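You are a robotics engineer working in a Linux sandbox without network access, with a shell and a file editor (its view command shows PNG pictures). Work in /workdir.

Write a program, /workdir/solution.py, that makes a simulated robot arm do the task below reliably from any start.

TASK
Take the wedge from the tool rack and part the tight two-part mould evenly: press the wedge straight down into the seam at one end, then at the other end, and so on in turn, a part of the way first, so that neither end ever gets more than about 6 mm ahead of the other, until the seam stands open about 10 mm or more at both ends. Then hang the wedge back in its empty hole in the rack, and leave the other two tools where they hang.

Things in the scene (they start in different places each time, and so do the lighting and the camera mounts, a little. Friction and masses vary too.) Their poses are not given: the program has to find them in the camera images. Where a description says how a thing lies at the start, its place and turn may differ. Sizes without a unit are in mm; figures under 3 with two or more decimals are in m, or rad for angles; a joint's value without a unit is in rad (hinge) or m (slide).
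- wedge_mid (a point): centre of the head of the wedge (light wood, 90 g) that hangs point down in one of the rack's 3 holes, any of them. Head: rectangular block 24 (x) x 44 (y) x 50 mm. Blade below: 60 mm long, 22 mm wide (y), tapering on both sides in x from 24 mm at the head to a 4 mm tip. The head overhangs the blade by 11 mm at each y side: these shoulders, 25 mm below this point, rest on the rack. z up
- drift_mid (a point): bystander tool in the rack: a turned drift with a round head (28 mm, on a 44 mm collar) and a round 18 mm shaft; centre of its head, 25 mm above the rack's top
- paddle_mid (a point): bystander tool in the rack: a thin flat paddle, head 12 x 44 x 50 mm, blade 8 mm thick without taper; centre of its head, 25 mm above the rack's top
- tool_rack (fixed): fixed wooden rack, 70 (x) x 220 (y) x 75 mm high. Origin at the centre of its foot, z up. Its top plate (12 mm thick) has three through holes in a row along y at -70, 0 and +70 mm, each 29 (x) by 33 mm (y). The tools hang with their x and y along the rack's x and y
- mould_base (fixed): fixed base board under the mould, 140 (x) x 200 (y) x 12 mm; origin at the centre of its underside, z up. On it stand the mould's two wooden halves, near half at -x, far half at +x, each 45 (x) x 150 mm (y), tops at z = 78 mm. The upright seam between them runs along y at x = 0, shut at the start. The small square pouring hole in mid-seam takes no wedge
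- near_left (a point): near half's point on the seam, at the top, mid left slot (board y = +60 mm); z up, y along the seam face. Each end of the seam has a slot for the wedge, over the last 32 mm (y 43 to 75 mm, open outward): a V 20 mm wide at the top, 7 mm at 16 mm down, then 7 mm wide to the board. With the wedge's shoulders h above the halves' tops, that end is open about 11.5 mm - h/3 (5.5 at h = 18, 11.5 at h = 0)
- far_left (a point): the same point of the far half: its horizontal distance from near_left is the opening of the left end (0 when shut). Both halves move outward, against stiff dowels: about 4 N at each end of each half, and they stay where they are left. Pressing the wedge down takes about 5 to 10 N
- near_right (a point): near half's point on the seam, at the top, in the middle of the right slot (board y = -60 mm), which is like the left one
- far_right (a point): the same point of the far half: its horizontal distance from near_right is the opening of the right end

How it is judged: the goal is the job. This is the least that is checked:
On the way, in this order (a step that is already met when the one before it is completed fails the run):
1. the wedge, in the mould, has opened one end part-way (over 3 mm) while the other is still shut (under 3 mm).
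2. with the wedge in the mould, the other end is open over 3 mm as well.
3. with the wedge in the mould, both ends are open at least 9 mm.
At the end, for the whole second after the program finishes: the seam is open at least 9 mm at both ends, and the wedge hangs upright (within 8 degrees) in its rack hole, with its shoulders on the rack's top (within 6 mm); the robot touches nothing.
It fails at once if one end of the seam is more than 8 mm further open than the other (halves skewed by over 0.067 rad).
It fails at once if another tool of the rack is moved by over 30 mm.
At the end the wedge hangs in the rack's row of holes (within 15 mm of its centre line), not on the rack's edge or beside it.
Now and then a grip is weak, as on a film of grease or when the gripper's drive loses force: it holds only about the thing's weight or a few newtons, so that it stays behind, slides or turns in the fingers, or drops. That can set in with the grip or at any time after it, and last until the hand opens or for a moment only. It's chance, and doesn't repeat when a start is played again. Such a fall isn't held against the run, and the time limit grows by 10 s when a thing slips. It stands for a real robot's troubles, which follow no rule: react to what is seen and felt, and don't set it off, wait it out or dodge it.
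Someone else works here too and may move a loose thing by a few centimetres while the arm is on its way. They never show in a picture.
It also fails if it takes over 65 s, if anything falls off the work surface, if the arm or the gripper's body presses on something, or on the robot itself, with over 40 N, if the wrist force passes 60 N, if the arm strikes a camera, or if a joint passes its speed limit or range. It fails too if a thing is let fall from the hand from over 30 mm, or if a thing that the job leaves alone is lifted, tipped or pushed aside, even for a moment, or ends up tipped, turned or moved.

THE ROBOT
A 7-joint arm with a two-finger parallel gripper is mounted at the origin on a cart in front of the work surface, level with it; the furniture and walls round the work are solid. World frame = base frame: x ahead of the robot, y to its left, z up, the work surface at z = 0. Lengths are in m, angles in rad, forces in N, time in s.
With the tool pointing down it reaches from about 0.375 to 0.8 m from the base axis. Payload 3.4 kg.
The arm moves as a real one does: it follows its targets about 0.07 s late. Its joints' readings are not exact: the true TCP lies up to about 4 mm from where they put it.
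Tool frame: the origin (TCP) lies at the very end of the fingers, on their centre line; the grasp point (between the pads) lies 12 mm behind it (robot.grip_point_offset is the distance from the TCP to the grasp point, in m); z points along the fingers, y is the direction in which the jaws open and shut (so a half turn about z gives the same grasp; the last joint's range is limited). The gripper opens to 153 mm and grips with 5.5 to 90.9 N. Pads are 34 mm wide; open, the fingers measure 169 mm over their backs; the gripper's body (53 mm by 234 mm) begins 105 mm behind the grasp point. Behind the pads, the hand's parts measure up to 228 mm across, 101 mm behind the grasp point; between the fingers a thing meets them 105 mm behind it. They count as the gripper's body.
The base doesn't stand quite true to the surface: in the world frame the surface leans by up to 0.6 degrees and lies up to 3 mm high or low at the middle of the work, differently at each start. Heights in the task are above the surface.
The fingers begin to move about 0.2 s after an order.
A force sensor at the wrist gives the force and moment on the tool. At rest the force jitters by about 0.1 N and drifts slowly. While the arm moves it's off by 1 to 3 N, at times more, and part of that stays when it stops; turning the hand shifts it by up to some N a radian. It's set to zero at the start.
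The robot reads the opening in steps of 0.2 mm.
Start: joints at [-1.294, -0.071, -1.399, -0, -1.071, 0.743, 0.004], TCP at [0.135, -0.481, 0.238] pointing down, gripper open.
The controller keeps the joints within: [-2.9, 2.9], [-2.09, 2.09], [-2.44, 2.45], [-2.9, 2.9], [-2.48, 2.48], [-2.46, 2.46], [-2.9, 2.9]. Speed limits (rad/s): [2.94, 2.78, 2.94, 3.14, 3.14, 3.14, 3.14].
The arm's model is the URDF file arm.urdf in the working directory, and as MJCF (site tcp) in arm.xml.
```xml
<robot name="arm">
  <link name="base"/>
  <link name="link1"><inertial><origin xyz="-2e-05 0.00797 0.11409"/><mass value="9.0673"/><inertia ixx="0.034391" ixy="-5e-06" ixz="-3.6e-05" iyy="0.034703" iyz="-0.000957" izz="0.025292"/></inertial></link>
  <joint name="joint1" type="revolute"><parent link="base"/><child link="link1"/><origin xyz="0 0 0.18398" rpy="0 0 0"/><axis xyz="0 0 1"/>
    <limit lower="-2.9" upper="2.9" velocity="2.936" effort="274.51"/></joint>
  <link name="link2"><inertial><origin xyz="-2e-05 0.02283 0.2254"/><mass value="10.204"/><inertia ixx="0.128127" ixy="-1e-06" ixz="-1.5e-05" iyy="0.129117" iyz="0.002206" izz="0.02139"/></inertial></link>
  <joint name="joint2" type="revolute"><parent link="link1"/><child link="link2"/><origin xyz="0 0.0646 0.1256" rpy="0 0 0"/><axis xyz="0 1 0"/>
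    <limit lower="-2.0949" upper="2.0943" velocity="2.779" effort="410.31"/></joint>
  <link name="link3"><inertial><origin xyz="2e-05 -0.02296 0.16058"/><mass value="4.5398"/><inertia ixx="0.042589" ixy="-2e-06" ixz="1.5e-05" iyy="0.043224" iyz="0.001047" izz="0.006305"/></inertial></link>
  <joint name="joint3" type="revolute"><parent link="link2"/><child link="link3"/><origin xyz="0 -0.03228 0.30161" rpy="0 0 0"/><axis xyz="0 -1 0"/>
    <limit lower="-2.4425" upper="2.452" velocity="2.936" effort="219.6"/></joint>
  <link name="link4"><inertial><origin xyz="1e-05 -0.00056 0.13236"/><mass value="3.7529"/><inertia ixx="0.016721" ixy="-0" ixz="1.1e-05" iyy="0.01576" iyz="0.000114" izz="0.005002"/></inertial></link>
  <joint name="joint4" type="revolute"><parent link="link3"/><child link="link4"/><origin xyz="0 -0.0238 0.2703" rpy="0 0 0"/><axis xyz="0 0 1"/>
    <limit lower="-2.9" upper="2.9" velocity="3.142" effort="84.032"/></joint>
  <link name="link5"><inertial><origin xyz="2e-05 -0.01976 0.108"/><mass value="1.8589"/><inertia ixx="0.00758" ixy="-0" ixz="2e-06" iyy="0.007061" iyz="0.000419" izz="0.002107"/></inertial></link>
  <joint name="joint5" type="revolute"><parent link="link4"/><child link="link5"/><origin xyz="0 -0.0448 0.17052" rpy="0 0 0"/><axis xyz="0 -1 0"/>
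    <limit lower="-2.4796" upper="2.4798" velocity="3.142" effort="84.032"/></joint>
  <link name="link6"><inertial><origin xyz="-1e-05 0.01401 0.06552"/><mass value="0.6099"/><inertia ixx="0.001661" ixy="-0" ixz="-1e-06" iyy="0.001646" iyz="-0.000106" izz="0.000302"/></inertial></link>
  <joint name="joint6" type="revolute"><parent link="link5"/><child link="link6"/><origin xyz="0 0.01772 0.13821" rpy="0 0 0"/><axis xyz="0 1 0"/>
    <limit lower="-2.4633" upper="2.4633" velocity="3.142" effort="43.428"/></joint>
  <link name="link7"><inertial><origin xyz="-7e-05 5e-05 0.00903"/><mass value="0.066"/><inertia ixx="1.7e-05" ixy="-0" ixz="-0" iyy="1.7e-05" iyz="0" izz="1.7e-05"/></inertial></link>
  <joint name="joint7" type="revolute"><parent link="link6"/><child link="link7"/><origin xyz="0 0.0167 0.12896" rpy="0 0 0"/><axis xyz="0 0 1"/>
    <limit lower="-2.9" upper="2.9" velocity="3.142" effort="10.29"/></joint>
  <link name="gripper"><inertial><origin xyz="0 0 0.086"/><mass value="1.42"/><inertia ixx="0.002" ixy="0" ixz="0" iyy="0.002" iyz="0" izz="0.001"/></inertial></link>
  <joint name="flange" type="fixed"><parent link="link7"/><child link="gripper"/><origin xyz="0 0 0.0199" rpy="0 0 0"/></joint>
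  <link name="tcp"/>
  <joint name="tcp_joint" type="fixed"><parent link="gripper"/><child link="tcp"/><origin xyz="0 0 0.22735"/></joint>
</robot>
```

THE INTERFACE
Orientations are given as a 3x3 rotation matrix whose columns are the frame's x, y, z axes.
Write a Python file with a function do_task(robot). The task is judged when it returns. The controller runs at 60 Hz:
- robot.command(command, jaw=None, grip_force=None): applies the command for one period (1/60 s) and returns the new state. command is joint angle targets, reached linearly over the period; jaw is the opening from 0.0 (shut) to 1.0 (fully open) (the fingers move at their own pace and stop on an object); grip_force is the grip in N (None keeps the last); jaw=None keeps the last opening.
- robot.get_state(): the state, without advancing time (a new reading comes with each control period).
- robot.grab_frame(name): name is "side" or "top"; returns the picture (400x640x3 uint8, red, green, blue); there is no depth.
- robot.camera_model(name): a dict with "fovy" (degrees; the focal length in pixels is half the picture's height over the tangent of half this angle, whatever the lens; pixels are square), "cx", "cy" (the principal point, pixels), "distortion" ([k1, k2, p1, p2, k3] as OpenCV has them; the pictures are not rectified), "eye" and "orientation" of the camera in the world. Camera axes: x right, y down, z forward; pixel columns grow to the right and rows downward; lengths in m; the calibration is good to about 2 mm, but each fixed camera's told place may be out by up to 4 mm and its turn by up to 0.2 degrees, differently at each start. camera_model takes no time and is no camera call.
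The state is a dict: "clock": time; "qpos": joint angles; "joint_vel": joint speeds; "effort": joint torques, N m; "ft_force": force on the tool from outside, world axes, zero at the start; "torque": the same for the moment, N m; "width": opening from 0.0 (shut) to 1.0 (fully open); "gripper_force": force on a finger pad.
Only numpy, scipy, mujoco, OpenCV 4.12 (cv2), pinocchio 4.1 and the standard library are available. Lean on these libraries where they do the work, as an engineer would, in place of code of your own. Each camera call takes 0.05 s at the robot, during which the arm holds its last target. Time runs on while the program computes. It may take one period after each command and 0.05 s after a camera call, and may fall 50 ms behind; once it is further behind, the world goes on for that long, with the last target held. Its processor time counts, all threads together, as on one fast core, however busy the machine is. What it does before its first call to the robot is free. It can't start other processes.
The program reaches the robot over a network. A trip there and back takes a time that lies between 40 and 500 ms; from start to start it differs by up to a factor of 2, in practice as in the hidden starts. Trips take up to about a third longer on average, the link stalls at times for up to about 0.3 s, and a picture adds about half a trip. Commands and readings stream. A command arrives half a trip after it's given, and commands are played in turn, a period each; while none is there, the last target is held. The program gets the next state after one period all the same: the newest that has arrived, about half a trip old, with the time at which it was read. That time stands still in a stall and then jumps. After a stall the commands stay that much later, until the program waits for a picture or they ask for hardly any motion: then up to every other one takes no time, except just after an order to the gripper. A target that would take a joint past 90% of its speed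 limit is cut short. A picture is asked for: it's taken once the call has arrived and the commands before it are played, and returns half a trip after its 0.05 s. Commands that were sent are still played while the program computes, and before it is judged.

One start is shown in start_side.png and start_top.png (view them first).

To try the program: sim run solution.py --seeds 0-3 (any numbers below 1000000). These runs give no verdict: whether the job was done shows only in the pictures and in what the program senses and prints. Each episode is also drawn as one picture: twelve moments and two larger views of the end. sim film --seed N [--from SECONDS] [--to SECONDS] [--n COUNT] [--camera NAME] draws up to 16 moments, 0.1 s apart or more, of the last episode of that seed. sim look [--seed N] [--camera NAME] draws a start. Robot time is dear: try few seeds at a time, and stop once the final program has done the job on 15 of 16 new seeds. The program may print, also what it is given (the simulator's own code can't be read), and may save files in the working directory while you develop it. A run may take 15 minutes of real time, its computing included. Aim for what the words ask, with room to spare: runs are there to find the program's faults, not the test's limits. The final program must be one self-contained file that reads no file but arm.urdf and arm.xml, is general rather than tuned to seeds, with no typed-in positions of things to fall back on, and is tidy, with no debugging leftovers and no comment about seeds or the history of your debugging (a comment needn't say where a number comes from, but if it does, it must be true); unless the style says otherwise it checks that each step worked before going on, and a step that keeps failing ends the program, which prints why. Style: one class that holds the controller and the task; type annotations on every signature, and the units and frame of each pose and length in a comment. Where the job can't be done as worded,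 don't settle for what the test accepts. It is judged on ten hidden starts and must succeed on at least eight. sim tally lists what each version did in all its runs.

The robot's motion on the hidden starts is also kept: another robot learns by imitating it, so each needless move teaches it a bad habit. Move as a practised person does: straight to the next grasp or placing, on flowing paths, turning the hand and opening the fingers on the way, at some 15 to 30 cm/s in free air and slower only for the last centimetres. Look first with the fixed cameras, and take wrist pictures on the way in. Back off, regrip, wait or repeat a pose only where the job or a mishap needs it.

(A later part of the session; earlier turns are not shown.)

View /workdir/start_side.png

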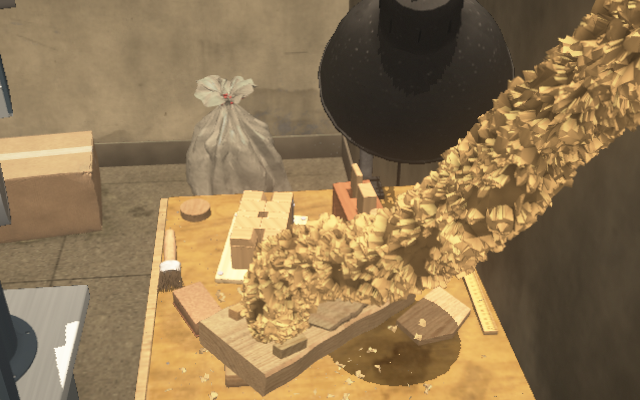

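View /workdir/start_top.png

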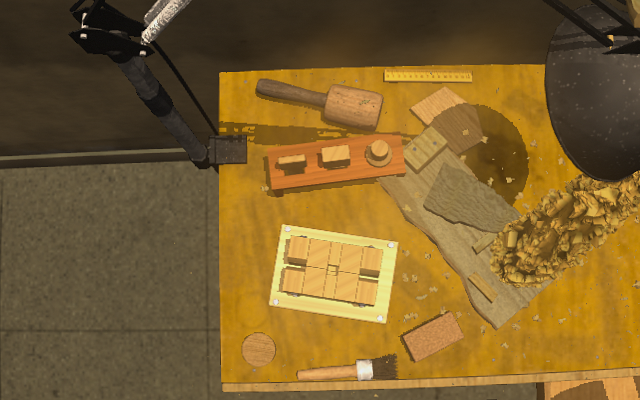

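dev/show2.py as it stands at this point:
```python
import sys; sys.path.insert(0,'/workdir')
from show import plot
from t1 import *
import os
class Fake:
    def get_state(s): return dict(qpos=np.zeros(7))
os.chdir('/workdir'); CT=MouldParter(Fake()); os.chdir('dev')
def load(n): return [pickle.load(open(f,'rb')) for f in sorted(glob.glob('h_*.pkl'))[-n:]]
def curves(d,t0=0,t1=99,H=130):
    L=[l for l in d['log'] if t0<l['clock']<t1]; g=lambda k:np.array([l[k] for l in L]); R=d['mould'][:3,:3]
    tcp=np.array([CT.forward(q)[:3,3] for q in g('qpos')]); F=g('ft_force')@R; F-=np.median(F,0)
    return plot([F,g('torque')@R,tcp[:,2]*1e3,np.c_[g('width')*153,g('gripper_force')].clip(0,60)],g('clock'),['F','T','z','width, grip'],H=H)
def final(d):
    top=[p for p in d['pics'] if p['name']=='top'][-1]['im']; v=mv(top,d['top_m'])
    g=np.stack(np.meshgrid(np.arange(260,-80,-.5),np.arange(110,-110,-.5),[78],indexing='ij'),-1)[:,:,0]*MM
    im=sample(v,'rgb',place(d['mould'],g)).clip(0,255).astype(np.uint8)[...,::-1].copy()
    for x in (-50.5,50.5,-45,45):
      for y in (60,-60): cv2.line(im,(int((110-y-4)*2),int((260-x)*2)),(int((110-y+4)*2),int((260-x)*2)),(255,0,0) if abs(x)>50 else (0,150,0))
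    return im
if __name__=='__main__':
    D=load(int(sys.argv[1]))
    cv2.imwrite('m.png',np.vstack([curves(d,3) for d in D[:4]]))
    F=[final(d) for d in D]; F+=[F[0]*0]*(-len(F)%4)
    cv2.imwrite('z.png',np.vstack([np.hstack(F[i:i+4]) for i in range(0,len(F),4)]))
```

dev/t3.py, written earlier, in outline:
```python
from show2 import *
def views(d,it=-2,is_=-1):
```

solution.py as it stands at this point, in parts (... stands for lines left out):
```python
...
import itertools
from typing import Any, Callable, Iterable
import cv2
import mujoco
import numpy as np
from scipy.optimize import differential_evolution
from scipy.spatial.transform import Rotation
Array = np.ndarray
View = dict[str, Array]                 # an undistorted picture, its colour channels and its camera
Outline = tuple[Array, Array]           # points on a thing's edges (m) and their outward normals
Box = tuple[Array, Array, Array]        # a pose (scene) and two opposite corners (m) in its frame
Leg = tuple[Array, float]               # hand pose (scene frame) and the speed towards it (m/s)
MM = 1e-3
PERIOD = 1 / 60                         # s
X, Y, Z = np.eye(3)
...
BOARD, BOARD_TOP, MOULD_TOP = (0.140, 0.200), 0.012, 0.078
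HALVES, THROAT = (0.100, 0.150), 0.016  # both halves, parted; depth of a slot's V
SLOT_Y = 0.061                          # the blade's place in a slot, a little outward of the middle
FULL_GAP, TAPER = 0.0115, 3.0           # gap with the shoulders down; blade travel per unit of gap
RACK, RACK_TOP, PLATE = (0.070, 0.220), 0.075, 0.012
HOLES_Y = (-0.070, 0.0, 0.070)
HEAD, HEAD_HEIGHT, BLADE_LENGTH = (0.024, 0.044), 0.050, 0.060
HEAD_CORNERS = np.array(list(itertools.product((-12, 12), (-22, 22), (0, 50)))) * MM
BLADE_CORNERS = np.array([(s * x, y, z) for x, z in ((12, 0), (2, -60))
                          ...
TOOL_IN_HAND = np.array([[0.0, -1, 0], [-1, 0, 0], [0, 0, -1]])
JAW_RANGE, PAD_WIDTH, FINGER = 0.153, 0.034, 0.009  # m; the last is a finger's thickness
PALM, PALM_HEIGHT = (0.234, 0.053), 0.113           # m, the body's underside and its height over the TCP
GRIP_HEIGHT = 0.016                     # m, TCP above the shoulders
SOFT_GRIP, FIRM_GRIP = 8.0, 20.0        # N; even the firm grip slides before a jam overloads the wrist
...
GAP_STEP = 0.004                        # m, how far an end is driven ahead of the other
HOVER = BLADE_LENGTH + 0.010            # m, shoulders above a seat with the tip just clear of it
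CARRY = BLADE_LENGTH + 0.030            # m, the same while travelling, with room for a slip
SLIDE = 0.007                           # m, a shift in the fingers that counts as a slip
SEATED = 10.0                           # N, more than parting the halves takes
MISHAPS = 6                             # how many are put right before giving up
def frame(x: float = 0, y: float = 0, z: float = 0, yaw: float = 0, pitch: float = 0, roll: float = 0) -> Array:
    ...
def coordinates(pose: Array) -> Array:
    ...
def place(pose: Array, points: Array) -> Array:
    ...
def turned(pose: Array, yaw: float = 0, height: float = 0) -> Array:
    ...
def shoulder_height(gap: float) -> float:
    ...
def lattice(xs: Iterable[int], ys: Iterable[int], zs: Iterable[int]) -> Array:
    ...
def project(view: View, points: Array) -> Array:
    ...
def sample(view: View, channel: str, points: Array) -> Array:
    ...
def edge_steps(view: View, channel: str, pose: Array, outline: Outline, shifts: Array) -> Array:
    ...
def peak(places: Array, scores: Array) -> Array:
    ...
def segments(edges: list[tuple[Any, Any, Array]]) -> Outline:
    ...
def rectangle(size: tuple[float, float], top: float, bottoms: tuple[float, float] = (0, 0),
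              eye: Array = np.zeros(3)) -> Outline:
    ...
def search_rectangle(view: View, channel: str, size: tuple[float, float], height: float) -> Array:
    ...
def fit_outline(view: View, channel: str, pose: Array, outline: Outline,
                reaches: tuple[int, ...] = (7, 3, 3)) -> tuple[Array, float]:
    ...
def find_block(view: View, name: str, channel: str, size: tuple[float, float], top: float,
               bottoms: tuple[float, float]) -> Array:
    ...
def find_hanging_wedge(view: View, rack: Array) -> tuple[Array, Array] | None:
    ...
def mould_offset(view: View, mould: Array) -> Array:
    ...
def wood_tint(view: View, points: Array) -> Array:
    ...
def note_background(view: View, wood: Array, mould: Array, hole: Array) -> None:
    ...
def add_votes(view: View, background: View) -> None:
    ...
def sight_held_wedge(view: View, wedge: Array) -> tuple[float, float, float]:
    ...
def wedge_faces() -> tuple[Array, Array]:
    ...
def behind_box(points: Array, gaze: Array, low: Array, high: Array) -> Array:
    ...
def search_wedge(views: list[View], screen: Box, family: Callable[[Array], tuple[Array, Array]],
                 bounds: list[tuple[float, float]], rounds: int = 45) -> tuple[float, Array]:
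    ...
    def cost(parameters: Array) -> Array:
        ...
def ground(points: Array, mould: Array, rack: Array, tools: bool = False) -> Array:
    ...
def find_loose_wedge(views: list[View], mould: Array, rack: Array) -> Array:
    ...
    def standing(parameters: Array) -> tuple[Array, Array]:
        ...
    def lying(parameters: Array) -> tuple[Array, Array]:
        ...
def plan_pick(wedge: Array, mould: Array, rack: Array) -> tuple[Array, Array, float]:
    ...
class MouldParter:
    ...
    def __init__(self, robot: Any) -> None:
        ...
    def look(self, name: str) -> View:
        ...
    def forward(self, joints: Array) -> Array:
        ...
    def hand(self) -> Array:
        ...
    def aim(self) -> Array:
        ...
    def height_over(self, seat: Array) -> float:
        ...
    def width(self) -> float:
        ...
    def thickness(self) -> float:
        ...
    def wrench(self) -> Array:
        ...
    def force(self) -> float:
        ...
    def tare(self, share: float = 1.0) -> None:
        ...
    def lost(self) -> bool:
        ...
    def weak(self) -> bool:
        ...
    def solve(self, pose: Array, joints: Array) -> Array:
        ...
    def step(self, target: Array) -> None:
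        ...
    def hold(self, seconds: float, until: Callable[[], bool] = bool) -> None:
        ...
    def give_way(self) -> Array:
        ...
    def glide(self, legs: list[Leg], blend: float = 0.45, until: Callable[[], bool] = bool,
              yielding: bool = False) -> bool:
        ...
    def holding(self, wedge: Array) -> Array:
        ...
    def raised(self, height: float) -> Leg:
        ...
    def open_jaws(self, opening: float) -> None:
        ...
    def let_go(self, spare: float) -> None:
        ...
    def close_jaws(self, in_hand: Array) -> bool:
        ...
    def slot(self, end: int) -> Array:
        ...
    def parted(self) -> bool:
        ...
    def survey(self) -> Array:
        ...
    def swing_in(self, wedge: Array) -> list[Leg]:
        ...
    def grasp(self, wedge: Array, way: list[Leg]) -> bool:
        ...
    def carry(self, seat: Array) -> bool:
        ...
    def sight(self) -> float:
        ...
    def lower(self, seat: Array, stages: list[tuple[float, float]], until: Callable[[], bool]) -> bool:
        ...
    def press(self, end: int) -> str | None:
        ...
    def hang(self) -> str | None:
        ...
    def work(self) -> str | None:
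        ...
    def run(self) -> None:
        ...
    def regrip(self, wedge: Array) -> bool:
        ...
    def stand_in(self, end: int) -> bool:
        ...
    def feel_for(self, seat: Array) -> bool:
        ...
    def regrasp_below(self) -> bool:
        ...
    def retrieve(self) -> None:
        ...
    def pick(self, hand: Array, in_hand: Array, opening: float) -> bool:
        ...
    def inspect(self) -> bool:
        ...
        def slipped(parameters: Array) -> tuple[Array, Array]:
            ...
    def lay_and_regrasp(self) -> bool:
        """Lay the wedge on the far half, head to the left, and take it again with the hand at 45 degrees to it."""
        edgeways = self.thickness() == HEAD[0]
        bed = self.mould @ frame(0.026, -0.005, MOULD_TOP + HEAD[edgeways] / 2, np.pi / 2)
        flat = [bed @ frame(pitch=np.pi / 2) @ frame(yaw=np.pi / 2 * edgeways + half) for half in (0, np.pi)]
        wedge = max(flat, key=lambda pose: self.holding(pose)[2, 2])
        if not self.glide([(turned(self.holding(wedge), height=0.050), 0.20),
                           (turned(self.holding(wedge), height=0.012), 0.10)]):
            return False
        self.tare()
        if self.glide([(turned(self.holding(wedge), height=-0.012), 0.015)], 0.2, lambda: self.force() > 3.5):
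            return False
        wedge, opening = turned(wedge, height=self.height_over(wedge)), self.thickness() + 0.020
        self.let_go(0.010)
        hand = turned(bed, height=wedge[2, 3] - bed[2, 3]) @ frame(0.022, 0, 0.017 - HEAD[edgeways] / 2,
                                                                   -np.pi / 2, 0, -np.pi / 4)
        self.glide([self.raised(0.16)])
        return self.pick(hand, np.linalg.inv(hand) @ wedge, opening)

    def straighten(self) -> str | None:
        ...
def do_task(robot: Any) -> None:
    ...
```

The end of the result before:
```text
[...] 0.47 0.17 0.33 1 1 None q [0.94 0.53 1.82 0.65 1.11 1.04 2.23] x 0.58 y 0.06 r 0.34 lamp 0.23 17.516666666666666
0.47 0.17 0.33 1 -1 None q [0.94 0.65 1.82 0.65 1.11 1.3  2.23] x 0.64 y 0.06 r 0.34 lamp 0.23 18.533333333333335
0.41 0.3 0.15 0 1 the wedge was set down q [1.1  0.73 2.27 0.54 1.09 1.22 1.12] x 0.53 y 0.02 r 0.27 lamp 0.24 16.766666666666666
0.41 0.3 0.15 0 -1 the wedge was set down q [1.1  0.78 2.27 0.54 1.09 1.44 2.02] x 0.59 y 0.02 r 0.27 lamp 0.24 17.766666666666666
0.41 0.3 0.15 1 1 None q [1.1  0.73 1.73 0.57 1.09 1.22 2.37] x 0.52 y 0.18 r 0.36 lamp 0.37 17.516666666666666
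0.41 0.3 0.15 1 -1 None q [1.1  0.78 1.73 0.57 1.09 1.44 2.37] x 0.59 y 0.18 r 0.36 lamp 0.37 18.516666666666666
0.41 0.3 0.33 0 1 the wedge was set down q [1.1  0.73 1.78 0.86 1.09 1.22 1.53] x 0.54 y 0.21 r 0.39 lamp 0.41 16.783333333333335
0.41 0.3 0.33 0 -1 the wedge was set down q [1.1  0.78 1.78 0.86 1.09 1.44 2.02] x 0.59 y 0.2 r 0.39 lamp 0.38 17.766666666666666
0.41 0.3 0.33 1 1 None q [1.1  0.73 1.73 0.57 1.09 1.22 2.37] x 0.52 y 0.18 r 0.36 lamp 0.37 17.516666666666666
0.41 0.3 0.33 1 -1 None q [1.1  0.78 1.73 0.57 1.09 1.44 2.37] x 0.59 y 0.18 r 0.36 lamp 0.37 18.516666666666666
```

```bash
cd /workdir; python - <<'E'
s=open('solution.py').read()
def rep(a,b):
    global s
    assert s.count(a)==1,(a,s.count(a)); s=s.replace(a,b)
rep('''        hand = turned(bed, height=wedge[2, 3] - bed[2, 3]) @ frame(0.022, 0, 0.017 - HEAD[edgeways] / 2,
                                                                   -np.pi / 2, 0, -np.pi / 4)
''','''        rise = wedge[2, 3] - bed[2, 3] + 0.018 - HEAD[edgeways] / 2
        hand = bed @ frame(x=0.022, z=rise, yaw=-np.pi / 2, roll=-0.9)
''')
rep("and take it again with the hand at 45 degrees to it.","and take it again with the hand leaning over the head.")
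open('solution.py','w').write(s)
E
cat > dev/mk.sh <<'E'
(cat solution.py dev/harness_tail.py dev/drop_tail.py; echo "PLAN=$1") > dev/h$2.py; sim run dev/h$2.py --seeds $2 | grep -v 'drawn\|^1 run\|printed:'
E
(sh dev/mk.sh "('drop',2,.15)" 13 > dev/o1 & sh dev/mk.sh "('press',1,.055)" 18 > dev/o2 & sh dev/mk.sh "('stay',1,0)" 19 >dev/o3 & sh dev/mk.sh "('slide',0,.5)" 20 > dev/o4; wait); cat dev/o[1-4]; cd dev; python show2.py 4
```

View /workdir/dev/z.png

```text
seed 13: stopped at 65.00 s: out of time (65.0 s, 2.74 s of it while the program computed)
  peaks (forces smoothed over 0.04 s; joint_speed as a share of its limit): {'wrist_N': 33.33, 'joint_speed': 0.52}
    fault drop 2 0.15
        sight 0.0 [  0.   0. -17.   0.] 7.5
    Right end pressed to 4.0 mm.
        sight 0.0 [  0.   0. -17.   0.] 10.6
    Left end pressed to 8.0 mm.
    At 13.3 s the wedge slipped or caught on the way to the mould.
        regrasp_below False [  0.   0. -17.   0.] 13.3
        pick True [  0. -13. -11.  31.] 22.0
        retrieve None [  0. -13. -11.  31.] 22.7
        inspect True [  0. -13.  -9.  35.] 25.1
        feel_for True [  0. -13.  -9.  35.] 28.2
        regrip True [  0.   0. -16.   0.] 31.8
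        stand_in True [  0.   0. -16.   0.] 31.8
        sight 0.0 [  0.   0. -18.   0.] 33.5
        feel_for True [  0.   0. -18.   0.] 34.5
    Left end pressed to 8.0 mm.
        sight 0.0 [  0.   0. -18.   0.] 37.7
        feel_for True [  0.   0. -18.   0.] 38.8
    At 40.1 s the wedge jammed on its way into the slot.
        inspect False [  0.   0. -18.   0.] 40.1
    At 40.1 s the wedge could not be made out in the hand.
        inspect True [  0. -14. -18. -17.] 42.8
        feel_for True [  0. -14. -18. -17.] 45.6
        regrip True [  0.   0. -16.   0.] 49.7
        stand_in True [  0.   0. -16.   0.] 49.7
        sight 0.0 [  0.   0. -16.   0.] 50.9
        feel_for True [  0.   0. -16.   0.] 51.9
    Right end pressed to 11.5 mm.
        sight 0.0 [  0.   0. -14.   0.] 55.7
        feel_for True [  0.   0. -14.   0.] 56.8
    Left end pressed to 11.5 mm.
        feel_for True [  0.   0. -14.   0.] 61.4
        hang the wedge was set down by feel and needs a look None 63.9
    At 63.9 s the wedge was set down by feel and needs a look.
seed 18: ran (73.62 s, 0.49 s of it while the program computed)
  peaks (forces smoothed over 0.04 s; joint_speed as a share of its limit): {'wrist_N': 13.99, 'joint_speed': 0.45}
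    fault press 1 0.06
        sight 0.0 [  0.   0. -16.   0.] 7.8
    Right end pressed to 4.0 mm.
        sight 0.0 [  0.   0. -16.   0.] 10.8
    Left end pressed to 8.0 mm.
        sight 0.009000000000000001 [  0.   0. -16.   0.] 14.4
        regrip True [  0.  -0. -16.   0.] 17.6
        stand_in True [  0.  -0. -16.   0.] 17.6
    At 17.6 s the wedge slid in the fingers.
        sight 0.0 [  0.  -0. -16.   0.] 19.4
    Left end pressed to 8.0 mm.
        sight 0.0 [  0.  -0. -16.   0.] 22.8
        regrip True [  0.  -0. -16.   0.] 27.1
    At 27.1 s the grip was too weak to press.
        sight -0.022 [  0.  -0. -16.   0.] 28.2
        regrip True [  0.  -0. -16.   0.] 32.1
        stand_in True [  0.  -0. -16.   0.] 32.1
    At 32.1 s the wedge slid in the fingers.
        inspect True [  0.  -6. -19. -12.] 34.5
        feel_for True [  0.  -6. -19. -12.] 37.3
        regrip True [  0.  -0. -16.   0.] 40.5
        stand_in True [  0.  -0. -16.   0.] 40.5
        sight 0.0 [  0.  -0. -25.   0.] 41.7
        feel_for True [  0.  -0. -25.   0.] 42.4
        regrip True [  0.  -0. -16.   0.] 46.3
    At 46.3 s the grip was too weak to press.
        sight -0.023 [  0.  -0. -16.   0.] 47.4
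        feel_for True [  0.  -0. -39.   0.] 47.8
        regrip True [  0.  -0. -16.   0.] 51.2
        stand_in True [  0.  -0. -16.   0.] 51.2
    At 51.2 s the wedge slid in the fingers.
        inspect True [  0.  -5. -17. -14.] 53.6
        feel_for True [  0.  -5. -17. -14.] 56.4
        regrip True [  0.  -0. -16.   0.] 59.5
        stand_in True [  0.  -0. -16.   0.] 59.5
        sight 0.0 [  0.  -0. -26.   0.] 60.6
        feel_for True [  0.  -0. -26.   0.] 61.3
        regrip True [  0.  -0. -16.   0.] 65.2
    At 65.2 s the grip was too weak to press.
        sight -0.022 [  0.  -0. -16.   0.] 66.3
        feel_for True [  0.  -0. -38.   0.] 66.6
        regrip True [  0.  -0. -16.   0.] 70.0
        stand_in True [  0.  -0. -16.   0.] 70.0
    Stopped the wedge slid in the fingers, after 6 earlier mishaps
    end 69.9583
    saved 1799225406252
seed 19: ran (49.28 s, 2.73 s of it while the program computed)
  peaks (forces smoothed over 0.04 s; joint_speed as a share of its limit): {'wrist_N': 23.95, 'joint_speed': 0.45}
    fault stay 1 0
        sight 0.0 [  0.   0. -16.   0.] 7.8
    Right end pressed to 4.0 mm.
    At 10.0 s the wedge slipped or caught on the way to the mould.
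        regrasp_below False [  0.   0. -16.   0.] 10.0
        pick True [ -0.   2. -15.  -4.] 18.6
        retrieve None [ -0.   2. -15.  -4.] 19.3
        inspect True [  0.  -1. -11.  -5.] 21.4
        sight 0.0 [ -0.  -1. -12.  -5.] 23.3
        feel_for True [ -0.  -1. -12.  -5.] 24.3
    Right end pressed to 4.0 mm.
        sight 0.0 [ -0.  -1. -12.  -5.] 27.1
        feel_for True [ -0.  -1. -12.  -5.] 28.2
    Left end pressed to 8.0 mm.
        sight 0.0 [ -0.  -1. -12.  -5.] 31.4
        feel_for True [ -0.  -1. -12.  -5.] 32.5
    Right end pressed to 11.5 mm.
        sight 0.0 [ -0.  -1. -16.  -5.] 35.8
        feel_for True [ -0.  -1. -16.  -5.] 36.8
    Left end pressed to 11.5 mm.
        feel_for True [  0.  -2. -10.  -5.] 42.1
        hang the wedge was set down by feel and needs a look None 44.2
    At 44.2 s the wedge was set down by feel and needs a look.
        retrieve None None 46.8
    Done: the mould is parted and the wedge hangs in the rack.
    end 46.7833
    saved 1799225388161
seed 20: ran (29.99 s, 0.51 s of it while the program computed)
  peaks (forces smoothed over 0.04 s; joint_speed as a share of its limit): {'wrist_N': 44.13, 'joint_speed': 0.45}
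    fault slide 0 0.5
        regrip True [  0.   0. -16.   0.] 7.2
    At 9.0 s the wedge slipped or caught on the way to the mould.
        inspect False [  0.   0. -16.   0.] 9.0
    At 9.0 s the wedge could not be made out in the hand.
        inspect True [  0.   5. -43.   1.] 11.0
        feel_for False [  0.   5. -43.   1.] 15.3
        stand_in False [  0.   5. -43.   1.] 15.3
    At 15.3 s the wedge could not be stood in the mould.
        inspect False [  0.   5. -43.   1.] 15.4
    At 15.4 s the wedge could not be made out in the hand.
        inspect True [  0.   5. -43.   0.] 17.5
        feel_for False [  0.   5. -43.   0.] 21.2
        stand_in False [  0.   5. -43.   0.] 21.2
    At 21.2 s the wedge could not be stood in the mould.
        inspect True [  0.   5. -43.   0.] 23.4
        feel_for False [  0.   5. -43.   0.] 27.9
        stand_in False [  0.   5. -43.   0.] 27.9
    At 27.9 s the wedge could not be stood in the mould.
        inspect False [  0.   5. -43.   0.] 28.0
    Stopped the wedge could not be made out in the hand, after 6 earlier mishaps
    end 28.025
    saved 1799225372470
```

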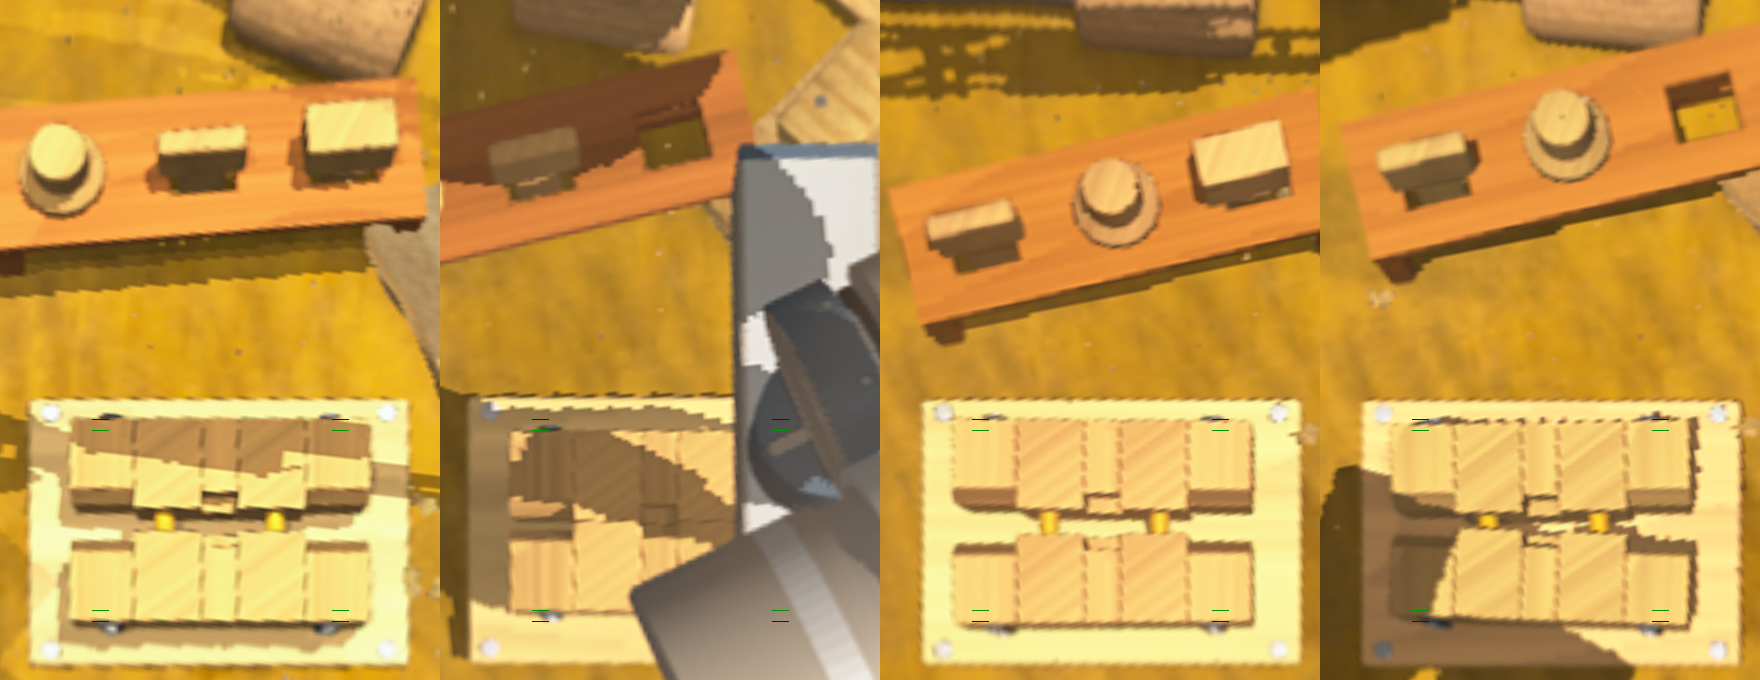

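```bash
cd /workdir/dev; cat > t5.py <<'E'
from t3 import *
def get(n): return pickle.load(open(min(glob.glob('h_*.pkl'),key=lambda f:abs(int(f[2:-4])-n)),'rb'))
def strip(d,idx=None):
    cols=[]
    for i,p in enumerate(d['pics']):
        if p['in_hand'] is None or p['name']!='side': continue
        v=mv(p['im'],d['side_m']); v['eye']-=d['off']; w=frame(*-p['bias'])@CT.forward(p['st']['qpos'])@p['in_hand']
        im=draw(v,w,S=4,R=55)[:,110:330].copy(); cv2.putText(im,'%.1f'%p['st']['clock'],(5,20),0,.6,(255,255,255),2); cols.append(im)
    return np.hstack(cols[:8]+[cols[0]*0]*max(0,8-len(cols)))
E
python - <<'E'
from t5 import *
a,b,c=get(1799225406252),get(1799225372470),get(1799225388161)
cv2.imwrite('m.png',np.vstack([curves(a,10,33),curves(b,4,18),curves(c,8,12)]))
cv2.imwrite('z.png',np.vstack([strip(a),strip(b),strip(c)]))
print(a['off'],b['off'],[p['bias'] for p in a['pics']],[p['bias'] for p in b['pics']])
E
```

View /workdir/dev/m.png

View /workdir/dev/z.png

```text
[-0.  0.  0.] [ 0. -0. -0.] [array([0., 0., 0.]), array([0., 0., 0.]), array([-0.,  0.,  0.]), array([-0., -0., -0.]), array([-0., -0., -0.]), array([-0., -0., -0.]), array([-0., -0., -0.]), array([-0., -0., -0.]), array([-0., -0., -0.]), array([-0., -0., -0.]), array([-0., -0., -0.]), array([-0., -0., -0.]), array([-0., -0., -0.]), array([-0., -0., -0.]), array([-0., -0., -0.]), array([-0., -0., -0.])] [array([0., 0., 0.]), array([0., 0., 0.]), array([0., 0., 0.]), array([0., 0., 0.]), array([0., 0., 0.]), array([0., 0., 0.]), array([0., 0., 0.])]
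```

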